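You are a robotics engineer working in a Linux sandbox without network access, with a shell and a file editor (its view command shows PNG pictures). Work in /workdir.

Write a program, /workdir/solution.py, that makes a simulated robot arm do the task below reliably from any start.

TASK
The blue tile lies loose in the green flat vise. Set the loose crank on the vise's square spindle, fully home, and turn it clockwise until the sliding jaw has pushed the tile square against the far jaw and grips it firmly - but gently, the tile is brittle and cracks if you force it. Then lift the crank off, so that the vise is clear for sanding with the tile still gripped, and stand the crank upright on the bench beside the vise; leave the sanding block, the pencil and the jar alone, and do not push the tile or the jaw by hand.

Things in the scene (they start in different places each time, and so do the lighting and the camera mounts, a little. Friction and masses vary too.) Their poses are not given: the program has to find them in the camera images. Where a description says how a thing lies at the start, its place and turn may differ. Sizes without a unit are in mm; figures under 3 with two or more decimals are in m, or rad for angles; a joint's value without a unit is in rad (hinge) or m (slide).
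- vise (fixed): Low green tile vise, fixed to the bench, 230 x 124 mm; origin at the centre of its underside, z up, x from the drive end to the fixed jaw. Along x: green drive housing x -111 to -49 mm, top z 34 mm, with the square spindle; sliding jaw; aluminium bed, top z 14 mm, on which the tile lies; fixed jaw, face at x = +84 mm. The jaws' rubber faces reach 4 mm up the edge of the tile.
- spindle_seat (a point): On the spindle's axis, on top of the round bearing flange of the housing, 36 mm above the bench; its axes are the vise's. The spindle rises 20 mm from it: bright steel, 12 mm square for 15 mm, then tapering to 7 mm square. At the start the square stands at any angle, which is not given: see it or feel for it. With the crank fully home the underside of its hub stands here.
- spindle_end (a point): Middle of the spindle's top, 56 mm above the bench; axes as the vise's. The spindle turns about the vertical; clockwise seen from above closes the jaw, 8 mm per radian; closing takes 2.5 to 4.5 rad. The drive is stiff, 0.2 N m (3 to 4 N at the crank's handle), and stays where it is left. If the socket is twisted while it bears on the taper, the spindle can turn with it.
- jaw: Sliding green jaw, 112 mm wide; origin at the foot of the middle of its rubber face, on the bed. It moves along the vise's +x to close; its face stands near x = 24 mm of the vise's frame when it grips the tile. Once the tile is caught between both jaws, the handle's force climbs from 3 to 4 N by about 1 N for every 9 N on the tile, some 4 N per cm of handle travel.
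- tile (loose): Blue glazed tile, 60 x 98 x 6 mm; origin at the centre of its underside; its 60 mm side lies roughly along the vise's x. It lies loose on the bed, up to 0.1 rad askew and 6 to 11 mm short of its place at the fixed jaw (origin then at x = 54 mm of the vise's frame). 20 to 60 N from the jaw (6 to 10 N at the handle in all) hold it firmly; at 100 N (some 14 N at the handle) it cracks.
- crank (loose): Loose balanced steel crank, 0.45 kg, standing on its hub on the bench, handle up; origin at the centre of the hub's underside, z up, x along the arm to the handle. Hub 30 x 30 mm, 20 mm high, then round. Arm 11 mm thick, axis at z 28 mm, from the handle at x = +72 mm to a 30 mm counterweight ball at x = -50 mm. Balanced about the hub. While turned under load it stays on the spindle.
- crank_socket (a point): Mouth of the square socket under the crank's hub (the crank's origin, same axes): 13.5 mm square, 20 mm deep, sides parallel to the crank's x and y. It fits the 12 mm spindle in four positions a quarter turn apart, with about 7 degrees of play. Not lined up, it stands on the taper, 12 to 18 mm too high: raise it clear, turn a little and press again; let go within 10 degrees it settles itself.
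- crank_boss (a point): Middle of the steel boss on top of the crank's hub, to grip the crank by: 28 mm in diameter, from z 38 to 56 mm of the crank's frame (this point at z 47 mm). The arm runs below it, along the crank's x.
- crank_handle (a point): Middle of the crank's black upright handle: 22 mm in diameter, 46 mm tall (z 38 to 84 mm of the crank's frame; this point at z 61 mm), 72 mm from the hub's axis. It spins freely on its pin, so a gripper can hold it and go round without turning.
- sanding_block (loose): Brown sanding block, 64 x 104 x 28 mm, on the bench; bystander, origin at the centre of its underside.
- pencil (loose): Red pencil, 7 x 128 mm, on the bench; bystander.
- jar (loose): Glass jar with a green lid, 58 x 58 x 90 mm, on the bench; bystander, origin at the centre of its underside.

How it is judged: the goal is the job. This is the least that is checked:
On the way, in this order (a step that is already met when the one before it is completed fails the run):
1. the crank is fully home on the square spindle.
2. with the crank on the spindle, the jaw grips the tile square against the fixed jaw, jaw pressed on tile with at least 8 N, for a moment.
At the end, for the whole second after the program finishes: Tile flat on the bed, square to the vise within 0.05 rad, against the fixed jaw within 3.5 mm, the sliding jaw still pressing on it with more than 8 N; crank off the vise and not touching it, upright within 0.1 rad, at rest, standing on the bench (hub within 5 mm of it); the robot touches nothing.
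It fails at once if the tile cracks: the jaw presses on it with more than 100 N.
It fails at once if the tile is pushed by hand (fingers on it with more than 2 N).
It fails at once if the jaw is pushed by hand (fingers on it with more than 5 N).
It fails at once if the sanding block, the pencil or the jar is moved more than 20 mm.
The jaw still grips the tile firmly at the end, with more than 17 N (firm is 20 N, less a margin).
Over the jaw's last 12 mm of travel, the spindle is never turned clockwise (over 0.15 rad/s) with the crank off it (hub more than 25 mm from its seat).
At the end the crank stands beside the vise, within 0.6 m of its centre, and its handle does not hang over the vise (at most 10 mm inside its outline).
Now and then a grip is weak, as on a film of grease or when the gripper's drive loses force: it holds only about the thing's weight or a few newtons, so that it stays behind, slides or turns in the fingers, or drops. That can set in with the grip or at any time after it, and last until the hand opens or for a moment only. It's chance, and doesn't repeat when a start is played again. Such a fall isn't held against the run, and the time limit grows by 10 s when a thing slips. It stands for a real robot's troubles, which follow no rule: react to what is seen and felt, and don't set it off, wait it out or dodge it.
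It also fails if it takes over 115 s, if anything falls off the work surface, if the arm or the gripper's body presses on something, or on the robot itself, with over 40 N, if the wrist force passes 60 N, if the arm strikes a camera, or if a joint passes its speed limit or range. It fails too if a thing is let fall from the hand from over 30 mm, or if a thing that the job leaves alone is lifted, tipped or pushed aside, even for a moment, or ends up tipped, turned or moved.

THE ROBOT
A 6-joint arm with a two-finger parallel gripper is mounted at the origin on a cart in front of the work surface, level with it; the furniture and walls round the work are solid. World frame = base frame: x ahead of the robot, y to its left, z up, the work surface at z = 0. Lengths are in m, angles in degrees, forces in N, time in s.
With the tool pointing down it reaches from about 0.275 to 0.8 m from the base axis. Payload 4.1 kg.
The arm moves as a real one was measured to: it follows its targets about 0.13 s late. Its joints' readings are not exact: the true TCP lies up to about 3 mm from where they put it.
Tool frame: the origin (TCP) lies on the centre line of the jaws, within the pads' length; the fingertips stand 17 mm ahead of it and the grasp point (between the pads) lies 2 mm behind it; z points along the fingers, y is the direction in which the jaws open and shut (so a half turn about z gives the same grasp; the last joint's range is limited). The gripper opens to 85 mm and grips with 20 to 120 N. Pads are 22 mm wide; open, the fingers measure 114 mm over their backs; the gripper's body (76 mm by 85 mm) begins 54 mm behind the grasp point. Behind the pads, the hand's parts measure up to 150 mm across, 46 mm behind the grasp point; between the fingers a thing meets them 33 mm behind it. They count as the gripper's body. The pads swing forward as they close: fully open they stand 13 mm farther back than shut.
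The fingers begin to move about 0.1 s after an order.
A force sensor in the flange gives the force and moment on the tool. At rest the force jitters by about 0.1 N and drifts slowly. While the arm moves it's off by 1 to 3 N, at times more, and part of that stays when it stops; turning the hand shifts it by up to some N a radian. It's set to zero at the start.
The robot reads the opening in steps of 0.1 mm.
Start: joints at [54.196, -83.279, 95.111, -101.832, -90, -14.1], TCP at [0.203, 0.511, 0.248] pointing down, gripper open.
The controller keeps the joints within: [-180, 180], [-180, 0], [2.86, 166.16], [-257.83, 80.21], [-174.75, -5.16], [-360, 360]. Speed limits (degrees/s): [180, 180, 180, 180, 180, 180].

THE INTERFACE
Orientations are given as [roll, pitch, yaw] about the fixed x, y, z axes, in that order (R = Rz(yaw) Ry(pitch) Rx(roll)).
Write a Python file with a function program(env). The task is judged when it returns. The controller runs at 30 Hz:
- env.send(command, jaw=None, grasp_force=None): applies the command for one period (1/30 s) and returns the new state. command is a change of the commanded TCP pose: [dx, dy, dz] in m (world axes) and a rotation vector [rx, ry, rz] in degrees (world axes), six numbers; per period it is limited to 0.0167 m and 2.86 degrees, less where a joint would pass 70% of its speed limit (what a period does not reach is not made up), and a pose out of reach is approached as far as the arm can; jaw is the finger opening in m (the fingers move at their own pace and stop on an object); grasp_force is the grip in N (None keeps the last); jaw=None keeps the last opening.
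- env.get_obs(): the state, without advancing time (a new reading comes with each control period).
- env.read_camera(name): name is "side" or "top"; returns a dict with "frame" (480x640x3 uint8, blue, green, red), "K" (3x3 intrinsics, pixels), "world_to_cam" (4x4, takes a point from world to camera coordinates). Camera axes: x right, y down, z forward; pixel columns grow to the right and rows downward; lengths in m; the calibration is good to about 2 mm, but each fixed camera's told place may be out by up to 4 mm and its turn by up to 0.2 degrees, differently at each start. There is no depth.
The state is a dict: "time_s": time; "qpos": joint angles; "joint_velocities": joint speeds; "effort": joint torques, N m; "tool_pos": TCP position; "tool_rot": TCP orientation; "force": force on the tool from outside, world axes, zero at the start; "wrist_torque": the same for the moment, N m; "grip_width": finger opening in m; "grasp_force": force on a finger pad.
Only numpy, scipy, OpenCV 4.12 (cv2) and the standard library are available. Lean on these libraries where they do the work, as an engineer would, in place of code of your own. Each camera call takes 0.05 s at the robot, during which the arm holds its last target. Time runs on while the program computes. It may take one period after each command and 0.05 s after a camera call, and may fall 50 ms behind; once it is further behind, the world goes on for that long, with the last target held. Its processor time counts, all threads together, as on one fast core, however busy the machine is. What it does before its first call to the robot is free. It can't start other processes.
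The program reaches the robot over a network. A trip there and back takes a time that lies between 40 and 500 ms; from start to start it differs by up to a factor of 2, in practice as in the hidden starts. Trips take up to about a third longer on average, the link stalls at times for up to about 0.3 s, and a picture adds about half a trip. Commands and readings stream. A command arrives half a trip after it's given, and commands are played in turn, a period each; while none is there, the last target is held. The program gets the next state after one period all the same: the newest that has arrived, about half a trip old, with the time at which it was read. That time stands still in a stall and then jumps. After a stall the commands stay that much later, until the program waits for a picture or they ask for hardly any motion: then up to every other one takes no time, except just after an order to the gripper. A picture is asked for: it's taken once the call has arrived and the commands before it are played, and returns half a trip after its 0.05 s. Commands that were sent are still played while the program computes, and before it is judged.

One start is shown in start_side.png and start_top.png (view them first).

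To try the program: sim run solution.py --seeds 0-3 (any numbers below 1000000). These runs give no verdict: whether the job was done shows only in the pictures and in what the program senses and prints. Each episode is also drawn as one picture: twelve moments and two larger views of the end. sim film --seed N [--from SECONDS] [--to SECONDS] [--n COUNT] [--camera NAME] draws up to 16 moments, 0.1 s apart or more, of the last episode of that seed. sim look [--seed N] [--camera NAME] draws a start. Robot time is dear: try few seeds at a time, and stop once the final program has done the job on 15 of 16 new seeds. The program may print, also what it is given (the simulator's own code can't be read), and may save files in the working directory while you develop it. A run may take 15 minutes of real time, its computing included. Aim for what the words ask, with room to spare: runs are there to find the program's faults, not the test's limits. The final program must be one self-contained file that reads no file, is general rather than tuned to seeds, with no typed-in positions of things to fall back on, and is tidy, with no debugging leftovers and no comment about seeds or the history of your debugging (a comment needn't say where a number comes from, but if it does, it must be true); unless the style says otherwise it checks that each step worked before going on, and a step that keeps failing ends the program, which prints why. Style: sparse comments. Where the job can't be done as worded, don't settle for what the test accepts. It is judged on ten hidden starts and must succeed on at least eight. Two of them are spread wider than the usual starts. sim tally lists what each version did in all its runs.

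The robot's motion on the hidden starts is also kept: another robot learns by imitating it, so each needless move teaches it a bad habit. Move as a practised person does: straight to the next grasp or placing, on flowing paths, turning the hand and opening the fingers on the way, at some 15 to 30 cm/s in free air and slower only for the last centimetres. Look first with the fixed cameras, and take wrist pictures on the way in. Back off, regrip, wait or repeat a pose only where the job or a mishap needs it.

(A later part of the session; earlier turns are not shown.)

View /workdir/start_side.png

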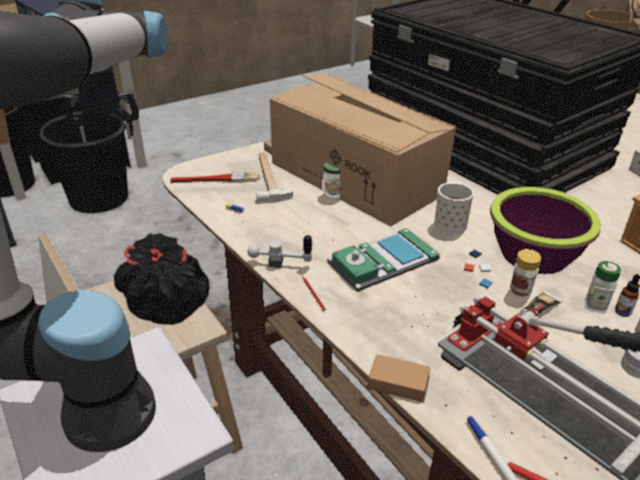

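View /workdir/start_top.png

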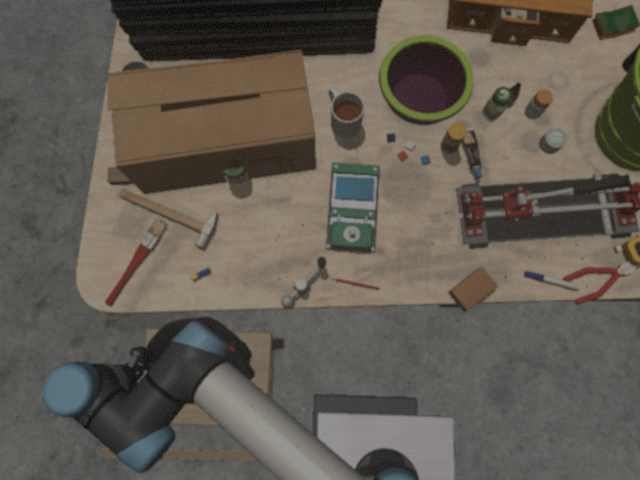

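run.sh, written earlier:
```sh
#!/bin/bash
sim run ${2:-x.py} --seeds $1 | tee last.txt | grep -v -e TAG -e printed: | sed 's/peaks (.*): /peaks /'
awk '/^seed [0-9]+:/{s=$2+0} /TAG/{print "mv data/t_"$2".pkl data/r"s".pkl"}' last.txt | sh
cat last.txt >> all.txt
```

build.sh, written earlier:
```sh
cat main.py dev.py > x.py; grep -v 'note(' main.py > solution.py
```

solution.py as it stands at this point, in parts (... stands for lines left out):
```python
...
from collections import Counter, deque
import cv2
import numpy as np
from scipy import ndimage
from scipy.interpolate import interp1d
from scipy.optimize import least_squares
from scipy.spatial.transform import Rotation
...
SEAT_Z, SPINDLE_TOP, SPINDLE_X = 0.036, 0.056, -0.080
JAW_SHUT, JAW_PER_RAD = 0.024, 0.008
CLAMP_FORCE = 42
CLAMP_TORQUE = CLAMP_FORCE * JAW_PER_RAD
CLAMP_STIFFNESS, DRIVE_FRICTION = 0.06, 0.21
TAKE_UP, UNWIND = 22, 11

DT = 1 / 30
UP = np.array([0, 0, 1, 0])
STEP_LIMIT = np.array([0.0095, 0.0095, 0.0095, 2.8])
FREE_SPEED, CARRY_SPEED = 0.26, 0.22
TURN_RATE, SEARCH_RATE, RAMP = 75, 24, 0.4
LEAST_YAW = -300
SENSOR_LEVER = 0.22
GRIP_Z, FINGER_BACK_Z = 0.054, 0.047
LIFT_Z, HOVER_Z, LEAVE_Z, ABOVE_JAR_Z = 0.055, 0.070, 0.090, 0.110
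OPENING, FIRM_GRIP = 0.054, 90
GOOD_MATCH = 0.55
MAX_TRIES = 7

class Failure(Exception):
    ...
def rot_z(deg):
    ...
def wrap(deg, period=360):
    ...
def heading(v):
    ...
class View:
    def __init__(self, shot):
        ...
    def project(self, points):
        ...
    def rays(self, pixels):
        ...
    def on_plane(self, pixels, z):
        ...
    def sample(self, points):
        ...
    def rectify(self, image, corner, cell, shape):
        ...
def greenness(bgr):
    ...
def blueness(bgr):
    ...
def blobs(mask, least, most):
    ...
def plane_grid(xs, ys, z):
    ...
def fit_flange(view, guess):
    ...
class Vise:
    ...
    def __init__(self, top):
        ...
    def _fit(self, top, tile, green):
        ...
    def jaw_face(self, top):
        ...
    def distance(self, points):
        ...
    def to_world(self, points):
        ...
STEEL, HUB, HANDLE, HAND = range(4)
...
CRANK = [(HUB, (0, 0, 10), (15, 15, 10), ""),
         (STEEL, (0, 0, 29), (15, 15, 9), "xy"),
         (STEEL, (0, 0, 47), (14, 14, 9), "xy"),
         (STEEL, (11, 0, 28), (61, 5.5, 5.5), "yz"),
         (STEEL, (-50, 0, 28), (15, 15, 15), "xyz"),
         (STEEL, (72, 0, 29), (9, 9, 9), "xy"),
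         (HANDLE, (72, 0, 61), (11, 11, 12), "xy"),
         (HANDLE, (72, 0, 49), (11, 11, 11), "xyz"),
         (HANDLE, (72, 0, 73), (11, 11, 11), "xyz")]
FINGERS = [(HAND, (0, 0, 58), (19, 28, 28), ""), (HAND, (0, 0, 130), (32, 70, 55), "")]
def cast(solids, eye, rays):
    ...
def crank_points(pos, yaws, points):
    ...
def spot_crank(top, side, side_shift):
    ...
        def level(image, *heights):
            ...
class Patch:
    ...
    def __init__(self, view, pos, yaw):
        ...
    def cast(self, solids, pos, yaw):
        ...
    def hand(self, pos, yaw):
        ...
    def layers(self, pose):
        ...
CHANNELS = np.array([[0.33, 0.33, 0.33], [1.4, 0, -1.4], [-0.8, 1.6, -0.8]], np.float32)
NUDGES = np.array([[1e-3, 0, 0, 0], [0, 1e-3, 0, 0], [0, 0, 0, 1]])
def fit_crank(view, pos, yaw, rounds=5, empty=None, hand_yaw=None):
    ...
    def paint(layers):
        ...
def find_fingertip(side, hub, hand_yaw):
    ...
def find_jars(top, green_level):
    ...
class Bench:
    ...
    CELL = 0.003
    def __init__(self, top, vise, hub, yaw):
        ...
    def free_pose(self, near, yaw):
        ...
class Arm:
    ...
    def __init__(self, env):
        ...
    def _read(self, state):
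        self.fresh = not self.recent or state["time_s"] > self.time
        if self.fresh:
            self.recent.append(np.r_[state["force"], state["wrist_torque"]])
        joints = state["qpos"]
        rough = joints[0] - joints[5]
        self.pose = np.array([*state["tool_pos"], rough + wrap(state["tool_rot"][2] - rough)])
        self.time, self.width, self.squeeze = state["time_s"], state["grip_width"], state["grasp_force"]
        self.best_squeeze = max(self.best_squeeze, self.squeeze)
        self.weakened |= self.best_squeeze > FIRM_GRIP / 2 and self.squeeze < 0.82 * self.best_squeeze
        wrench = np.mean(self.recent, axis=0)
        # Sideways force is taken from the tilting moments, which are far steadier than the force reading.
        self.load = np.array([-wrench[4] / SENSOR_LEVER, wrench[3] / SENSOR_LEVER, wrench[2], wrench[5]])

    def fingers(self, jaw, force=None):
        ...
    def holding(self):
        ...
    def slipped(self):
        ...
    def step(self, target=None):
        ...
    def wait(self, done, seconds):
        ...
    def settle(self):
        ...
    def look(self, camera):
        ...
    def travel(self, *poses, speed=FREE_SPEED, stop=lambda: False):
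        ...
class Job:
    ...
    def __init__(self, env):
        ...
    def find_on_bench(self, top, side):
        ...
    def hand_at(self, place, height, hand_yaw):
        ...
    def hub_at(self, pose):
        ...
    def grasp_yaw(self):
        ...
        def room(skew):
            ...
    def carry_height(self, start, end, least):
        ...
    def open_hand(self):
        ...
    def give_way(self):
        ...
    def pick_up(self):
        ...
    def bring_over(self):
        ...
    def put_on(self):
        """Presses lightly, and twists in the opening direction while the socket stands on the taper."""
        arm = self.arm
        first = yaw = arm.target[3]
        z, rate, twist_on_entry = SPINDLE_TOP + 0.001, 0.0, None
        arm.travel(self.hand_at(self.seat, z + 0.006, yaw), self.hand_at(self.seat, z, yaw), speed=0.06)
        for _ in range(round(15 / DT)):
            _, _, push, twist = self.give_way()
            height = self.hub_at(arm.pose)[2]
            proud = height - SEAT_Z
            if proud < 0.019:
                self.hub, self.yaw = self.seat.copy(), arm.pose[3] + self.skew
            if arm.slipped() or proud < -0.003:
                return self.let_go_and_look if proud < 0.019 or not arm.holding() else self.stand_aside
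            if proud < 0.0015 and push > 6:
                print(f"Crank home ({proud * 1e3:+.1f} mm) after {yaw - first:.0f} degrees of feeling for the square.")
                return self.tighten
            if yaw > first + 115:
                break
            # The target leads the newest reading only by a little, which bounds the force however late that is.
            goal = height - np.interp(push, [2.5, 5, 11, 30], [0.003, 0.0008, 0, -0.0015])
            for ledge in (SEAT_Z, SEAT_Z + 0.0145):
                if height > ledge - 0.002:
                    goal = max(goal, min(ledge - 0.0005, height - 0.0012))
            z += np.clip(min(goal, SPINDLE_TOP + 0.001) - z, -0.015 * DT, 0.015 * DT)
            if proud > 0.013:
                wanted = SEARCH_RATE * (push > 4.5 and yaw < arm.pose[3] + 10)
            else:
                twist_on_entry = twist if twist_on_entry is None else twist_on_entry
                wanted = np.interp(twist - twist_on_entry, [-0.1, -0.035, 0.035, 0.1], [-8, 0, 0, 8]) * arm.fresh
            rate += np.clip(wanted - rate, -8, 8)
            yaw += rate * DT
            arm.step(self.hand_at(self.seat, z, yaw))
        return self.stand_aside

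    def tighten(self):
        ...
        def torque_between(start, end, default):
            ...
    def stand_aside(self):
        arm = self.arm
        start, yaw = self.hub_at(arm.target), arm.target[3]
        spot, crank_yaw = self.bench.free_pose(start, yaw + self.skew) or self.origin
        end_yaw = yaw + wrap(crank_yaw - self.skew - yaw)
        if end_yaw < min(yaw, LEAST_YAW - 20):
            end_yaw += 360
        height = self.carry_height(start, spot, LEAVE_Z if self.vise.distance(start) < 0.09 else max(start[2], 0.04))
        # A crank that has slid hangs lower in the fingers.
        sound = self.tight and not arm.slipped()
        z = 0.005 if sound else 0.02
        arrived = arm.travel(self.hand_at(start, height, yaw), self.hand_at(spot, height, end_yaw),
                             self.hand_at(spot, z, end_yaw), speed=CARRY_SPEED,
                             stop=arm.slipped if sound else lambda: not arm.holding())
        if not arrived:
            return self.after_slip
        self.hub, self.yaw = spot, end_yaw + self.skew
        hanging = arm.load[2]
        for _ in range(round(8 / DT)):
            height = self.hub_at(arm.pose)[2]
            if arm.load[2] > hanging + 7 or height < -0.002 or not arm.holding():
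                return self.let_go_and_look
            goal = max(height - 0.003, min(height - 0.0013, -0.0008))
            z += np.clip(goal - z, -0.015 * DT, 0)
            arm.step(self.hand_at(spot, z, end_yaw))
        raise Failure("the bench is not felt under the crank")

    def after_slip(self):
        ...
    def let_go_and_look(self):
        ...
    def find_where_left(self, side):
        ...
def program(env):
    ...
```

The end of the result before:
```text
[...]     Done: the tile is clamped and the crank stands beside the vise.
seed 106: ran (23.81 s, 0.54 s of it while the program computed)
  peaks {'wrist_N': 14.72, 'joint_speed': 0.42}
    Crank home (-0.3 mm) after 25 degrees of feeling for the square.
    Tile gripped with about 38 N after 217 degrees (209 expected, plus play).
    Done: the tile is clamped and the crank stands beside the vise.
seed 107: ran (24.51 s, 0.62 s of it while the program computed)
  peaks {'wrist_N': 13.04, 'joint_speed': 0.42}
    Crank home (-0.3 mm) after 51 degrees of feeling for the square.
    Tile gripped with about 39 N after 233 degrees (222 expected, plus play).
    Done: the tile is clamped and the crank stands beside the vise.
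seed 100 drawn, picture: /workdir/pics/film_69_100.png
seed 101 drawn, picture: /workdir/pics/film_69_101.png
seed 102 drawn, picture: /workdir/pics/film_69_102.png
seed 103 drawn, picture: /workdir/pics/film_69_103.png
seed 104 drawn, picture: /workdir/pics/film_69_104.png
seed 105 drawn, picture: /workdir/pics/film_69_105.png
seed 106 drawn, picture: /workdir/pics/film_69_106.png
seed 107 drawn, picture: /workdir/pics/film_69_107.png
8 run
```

```bash
cd /workdir; cp pics/film_69_100.png f100.png; ./run.sh 100; python3 plot.py data/r100.pkl 3 30 o1.png; python3 - <<'E'
from x import *
L,P=pickle.load(open('data/r100.pkl','rb'));r=[]
for p in P[1:5]:
    v=View(p[2]);u=v.project(P[2][1]['tool_pos']-[0,0,.03]).astype(int);r.append(cv2.resize(p[2]['frame'][u[1]-55:u[1]+55,u[0]-55:u[0]+55],None,fx=4.2,fy=4.2,interpolation=cv2.INTER_CUBIC))
cv2.imwrite('o2.png',np.hstack(r))
E
```

View /workdir/f100.png

View /workdir/o1.png

```text
seed 100: ran (21.02 s, 0.82 s of it while the program computed)
  peaks {'wrist_N': 14.63, 'joint_speed': 0.42}
    bench [516.31 300.61   0.  ] 287.08 0.79 0.83 1.31 -0.6
    hover 5.43 [-6.59 -1.77 33.62] -0.5 0.83 tip -6.5 46.0 yaw 144.71 skew 180.0 95.68
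    home 11.28 35.84 twist 61.6 seat err [ 1.04 -0.26  0.  ]
    Crank home (-0.2 mm) after 62 degrees of feeling for the square.
    tight 15.22 angle 184.5 predicted 175.47 rise 0.3 running 0.22
    Tile gripped with about 38 N after 184 degrees (175 expected, plus play).
    down 18.12 -0.02 [0.5  0.27 0.  ] 0.0
    left 19.47 0.0 [-1.3  -2.18  0.  ] 2.78 0.83
    {'pick up': 1, 'bring over': 1, 'put on': 1, 'tighten': 1, 'stand aside': 1, 'let go and look': 1}
    Done: the tile is clamped and the crank stands beside the vise.
seed 100 drawn, picture: /workdir/pics/film_70_100.png
1 run
```

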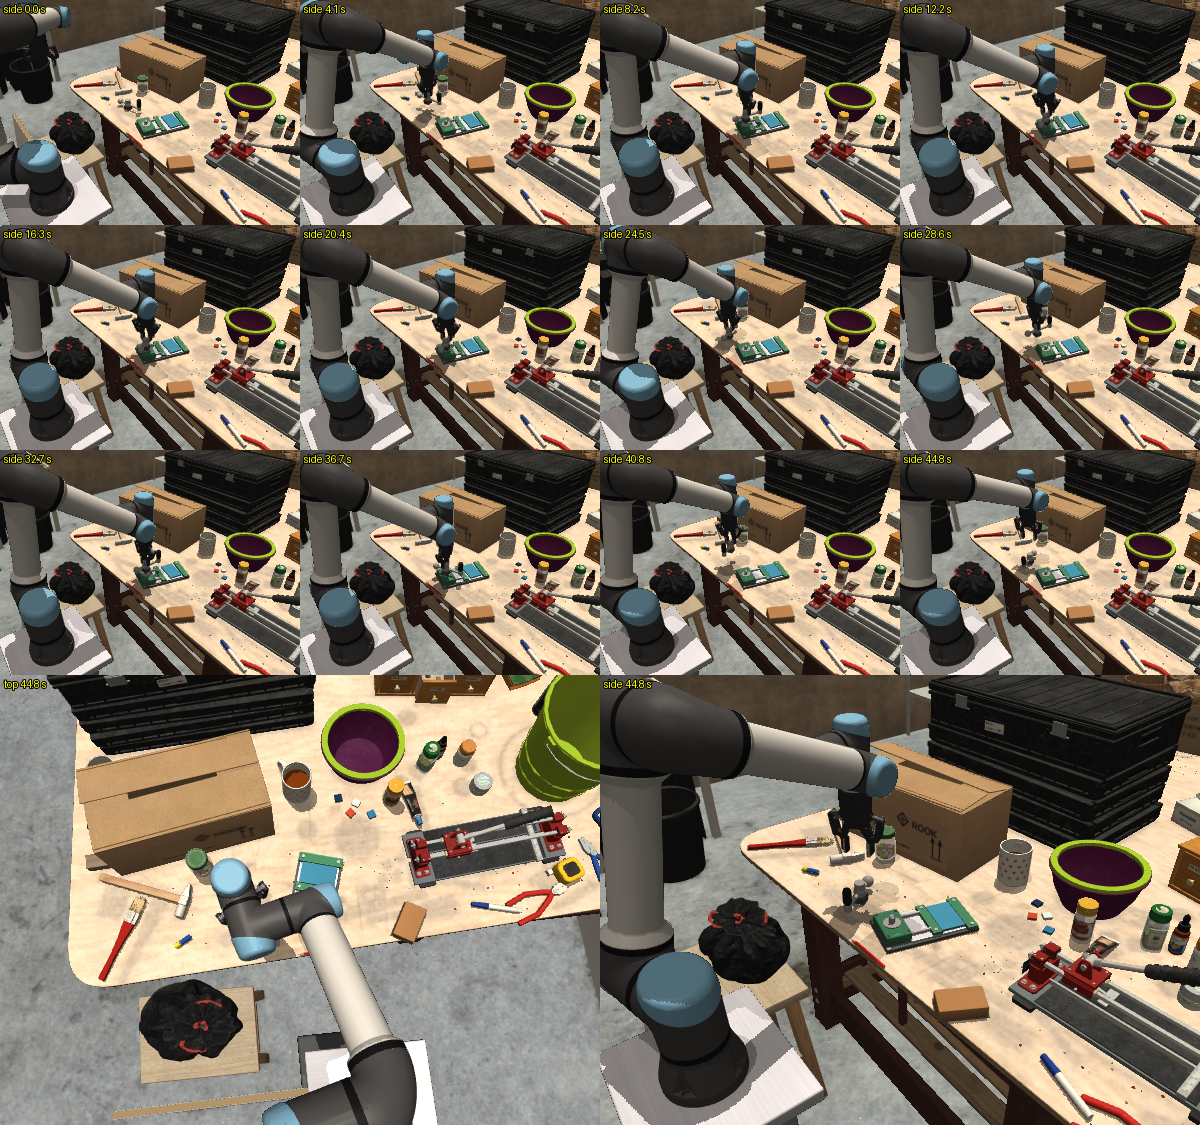

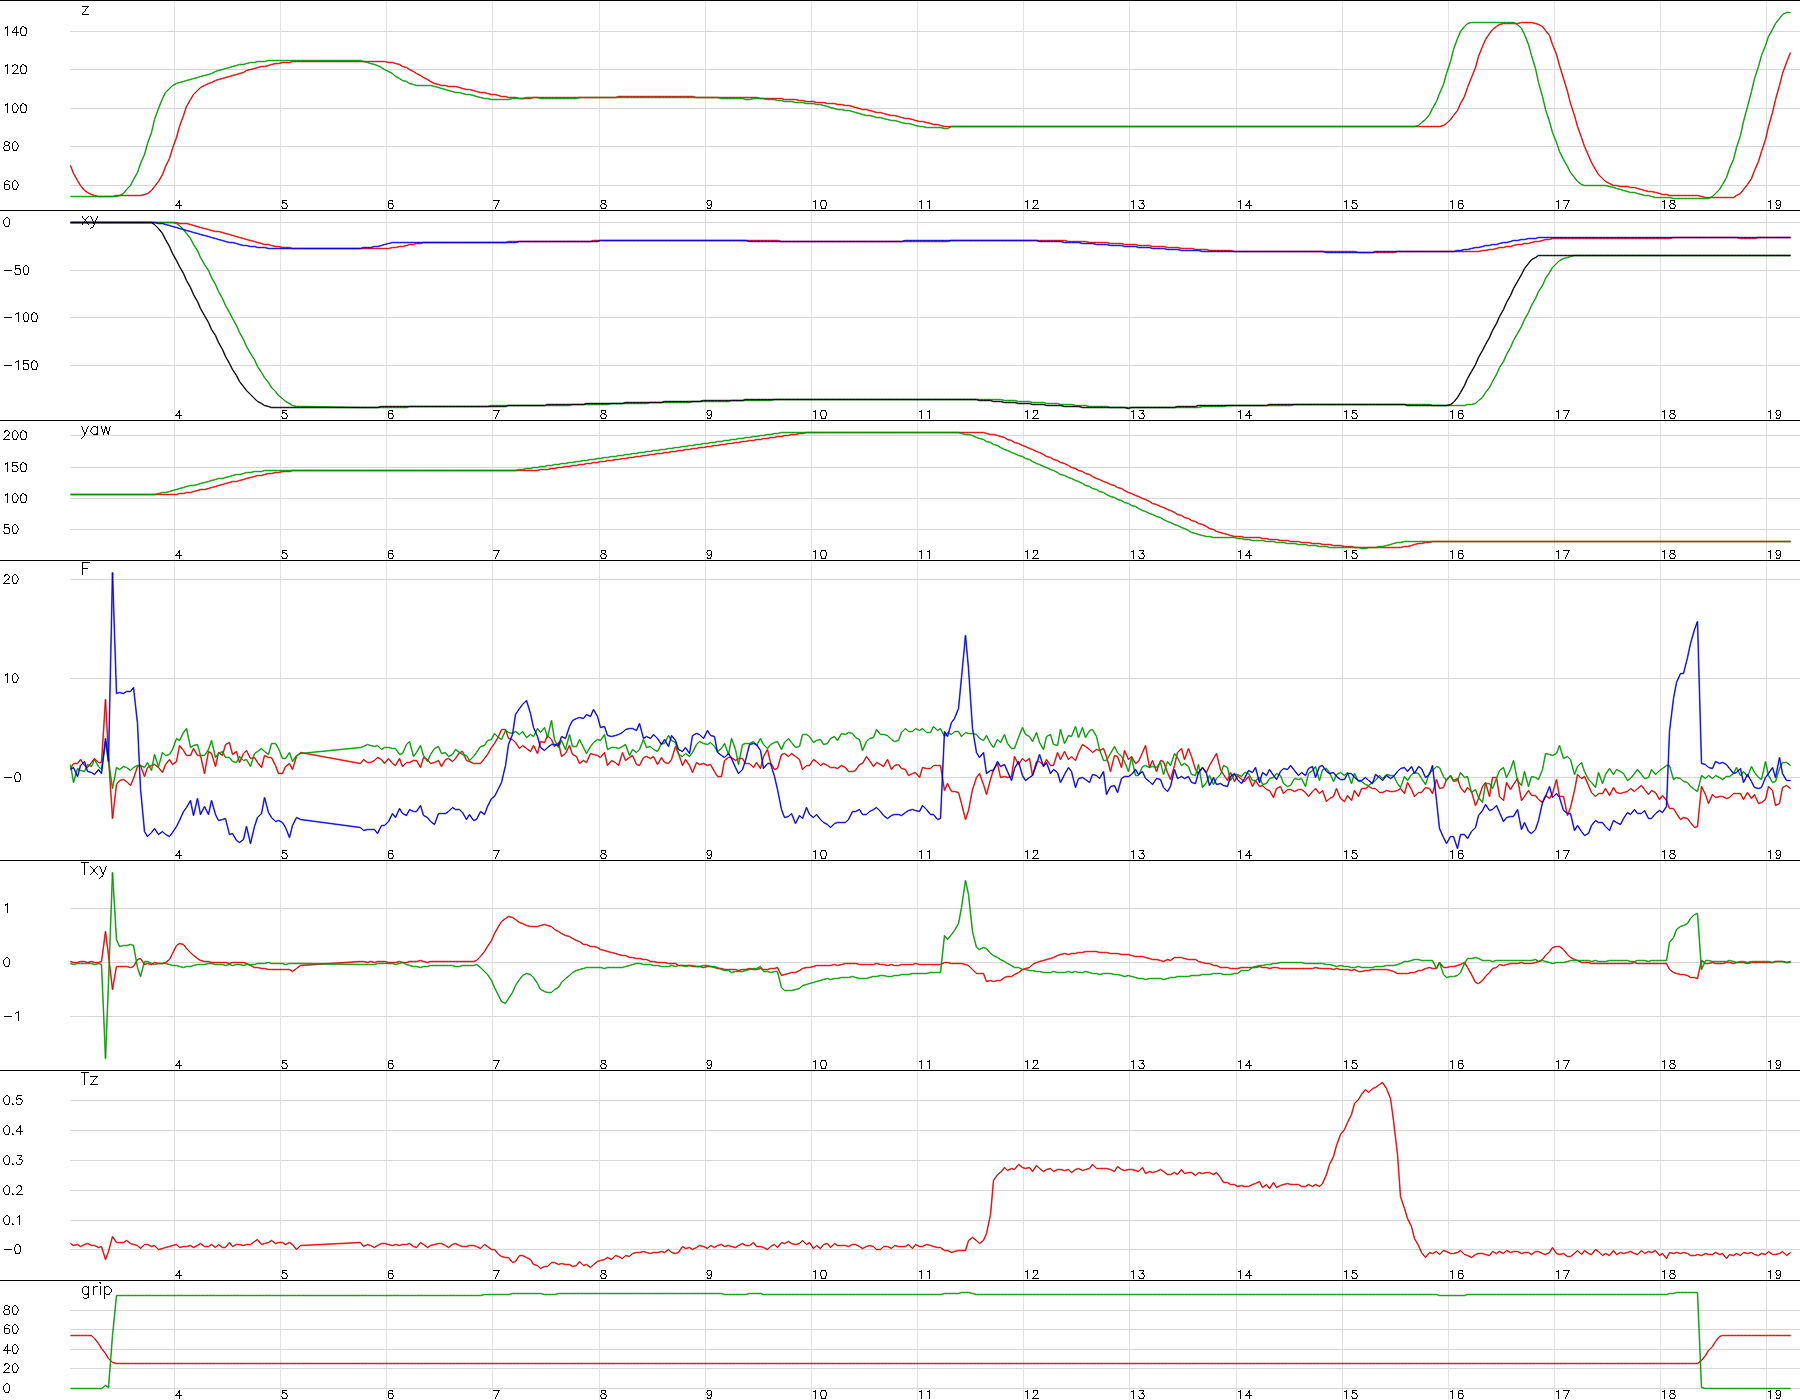

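```bash
cd /workdir; python3 - <<'E'
s=open('main.py').read()
def rep(a,b):
    global s
    assert s.count(a)==1,a
    s=s.replace(a,b)
rep('z, rate, twist_on_entry = SPINDLE_TOP + 0.001, 0.0, None','z, rate, stuck, twist_on_entry = SPINDLE_TOP + 0.001, 0.0, 0.0, None')
rep('''            if arm.slipped() or proud < -0.003:''','''            stuck = stuck + DT * arm.fresh if proud < 0.011 and push > 8 else 0.0
            if arm.slipped() or proud < -0.003 or stuck > 0.8:''')
rep('[0.003, 0.0008, 0, -0.0015]','[FEEL_LEAD, 0.0008, 0, -0.0015]')
rep('max(height - 0.003, min','max(height - FEEL_LEAD, min')
rep('SENSOR_LEVER = 0.22','SENSOR_LEVER, FEEL_LEAD = 0.22, 0.0024')
rep('0.82 * self.best','0.86 * self.best')
rep('{yaw - first:.0f} degrees of feeling for the square','{abs(yaw - first):.0f} degrees of twisting')
open('main.py','w').write(s)
E
sh build.sh; cat > inj2.py <<'E'

_po=Job.put_on
def put_on(s):
    if not hasattr(s,'inj'): s.inj=1;s.grip[2]-=.003
    return _po(s)
Job.put_on=put_on
E
cat x.py inj2.py > xi.py; ./run.sh 11 xi.py; ./run.sh 23,15
```

```text
seed 11: ran (45.88 s, 0.82 s of it while the program computed)
  peaks {'wrist_N': 32.74, 'joint_speed': 0.43}
    bench [416.95 336.55   0.  ] 306.46 0.8 0.86 0.6 -0.19
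    hover 5.32 [-0.29 -1.48 33.68] -1.73 0.86 tip 1.75 48.0 yaw 148.93 skew 180.0 90.29
    down 24.89 6.71 [0.51 0.34 0.  ] 0.0
    left 26.43 0.0 [0.53 1.28 0.  ] 1.53 0.85
    Gripping the crank afresh at 26.4 s.
    hover 29.92 [ 0.73  1.13 33.69] -0.36 0.86 tip -0.75 46.25 yaw 148.83 skew 180.0 107.2
    home 35.66 35.83 twist 35.2 seat err [ 0.73 -0.16  0.  ]
    Crank home (-0.2 mm) after 35 degrees of twisting.
    tight 39.52 angle 162.4 predicted 155.77 rise 0.31 running 0.27
    Tile gripped with about 38 N after 162 degrees (156 expected, plus play).
    down 42.79 0.16 [0.53 0.34 0.  ] 0.0
    left 44.37 0.0 [0.08 0.12 0.  ] 0.92 0.84
    {'pick up': 2, 'bring over': 2, 'put on': 2, 'stand aside': 2, 'let go and look': 2, 'tighten': 1}
    Done: the tile is clamped and the crank stands beside the vise.
seed 11 drawn, picture: /workdir/pics/film_71_11.png
1 run
seed 23: ran (50.7 s, 0.79 s of it while the program computed)
  peaks {'wrist_N': 17.06, 'joint_speed': 0.41}
    bench [509.54 266.91   0.  ] 172.76 0.83 0.85 1.54 0.14
    hover 6.05 [-1.27 -2.27 33.57] -0.25 0.83 tip 1.5 46.75 yaw -40.08 skew 180.0 100.67
    down 26.66 0.13 [0.51 0.27 0.  ] 1.26
    left 28.23 0.0 [0.17 0.45 0.  ] 0.47 0.83
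    Gripping the crank afresh at 28.2 s.
    hover 31.88 [-0.17 -0.11 33.56] -0.03 0.83 tip -0.25 47.0 yaw -39.94 skew 180.0 105.99
    home 35.94 36.09 twist 0.0 seat err [ 0.28 -0.18  0.  ]
    Crank home (+0.1 mm) after 0 degrees of twisting.
    tight 42.18 angle 203.4 predicted 171.89 rise 0.3 running 0.07
    Tile gripped with about 38 N after 203 degrees (172 expected, plus play).
    down 47.58 0.14 [0.51 0.27 0.  ] 225.83
    left 49.15 0.0 [ 0.46 -0.15  0.  ] -0.02 0.82
    {'pick up': 2, 'bring over': 2, 'put on': 2, 'stand aside': 2, 'let go and look': 2, 'tighten': 1}
    Done: the tile is clamped and the crank stands beside the vise.
seed 15: ran (33.64 s, 0.88 s of it while the program computed)
  peaks {'wrist_N': 14.96, 'joint_speed': 0.5}
    bench [557.31 310.81   0.  ] 110.24 0.8 0.81 1.65 0.13
    hover 6.26 [-1.78 -0.36 33.57] 1.02 0.81 tip -1.0 47.0 yaw 146.92 skew 20.0 105.07
    down 12.32 2.36 [0.54 0.34 0.  ] 120.0
    left 13.9 0.0 [ 0.99 -1.74  0.  ] -2.1 0.75
    Gripping the crank afresh at 13.9 s.
    hover 18.04 [-0.9   0.39 33.57] -0.48 0.77 tip 0.75 46.5 yaw 326.92 skew -10.0 88.03
    home 22.54 35.77 twist 0.0 seat err [ 0.27 -0.82  0.  ]
    Crank home (-0.2 mm) after 0 degrees of twisting.
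    tight 27.11 angle 204.67 predicted 196.95 rise 0.3 running 0.32
    Tile gripped with about 38 N after 205 degrees (197 expected, plus play).
    down 30.48 -0.05 [0.53 0.35 0.  ] -30.0
    left 32.08 0.0 [ 0.38 -1.41  0.  ] 0.49 0.76
    {'pick up': 2, 'bring over': 2, 'put on': 2, 'stand aside': 2, 'let go and look': 2, 'tighten': 1}
    Done: the tile is clamped and the crank stands beside the vise.
seed 15 drawn, picture: /workdir/pics/film_73_15.png
seed 23 drawn, picture: /workdir/pics/film_73_23.png
2 run
```

```bash
cd /workdir; python3 plot.py data/r23.pkl 5.5 23 o1.png; python3 plot.py data/r15.pkl 3 13 o2.png; python3 plot.py data/r11.pkl 3 23 o3.png
```

View /workdir/o1.png

View /workdir/o2.png

View /workdir/o3.png

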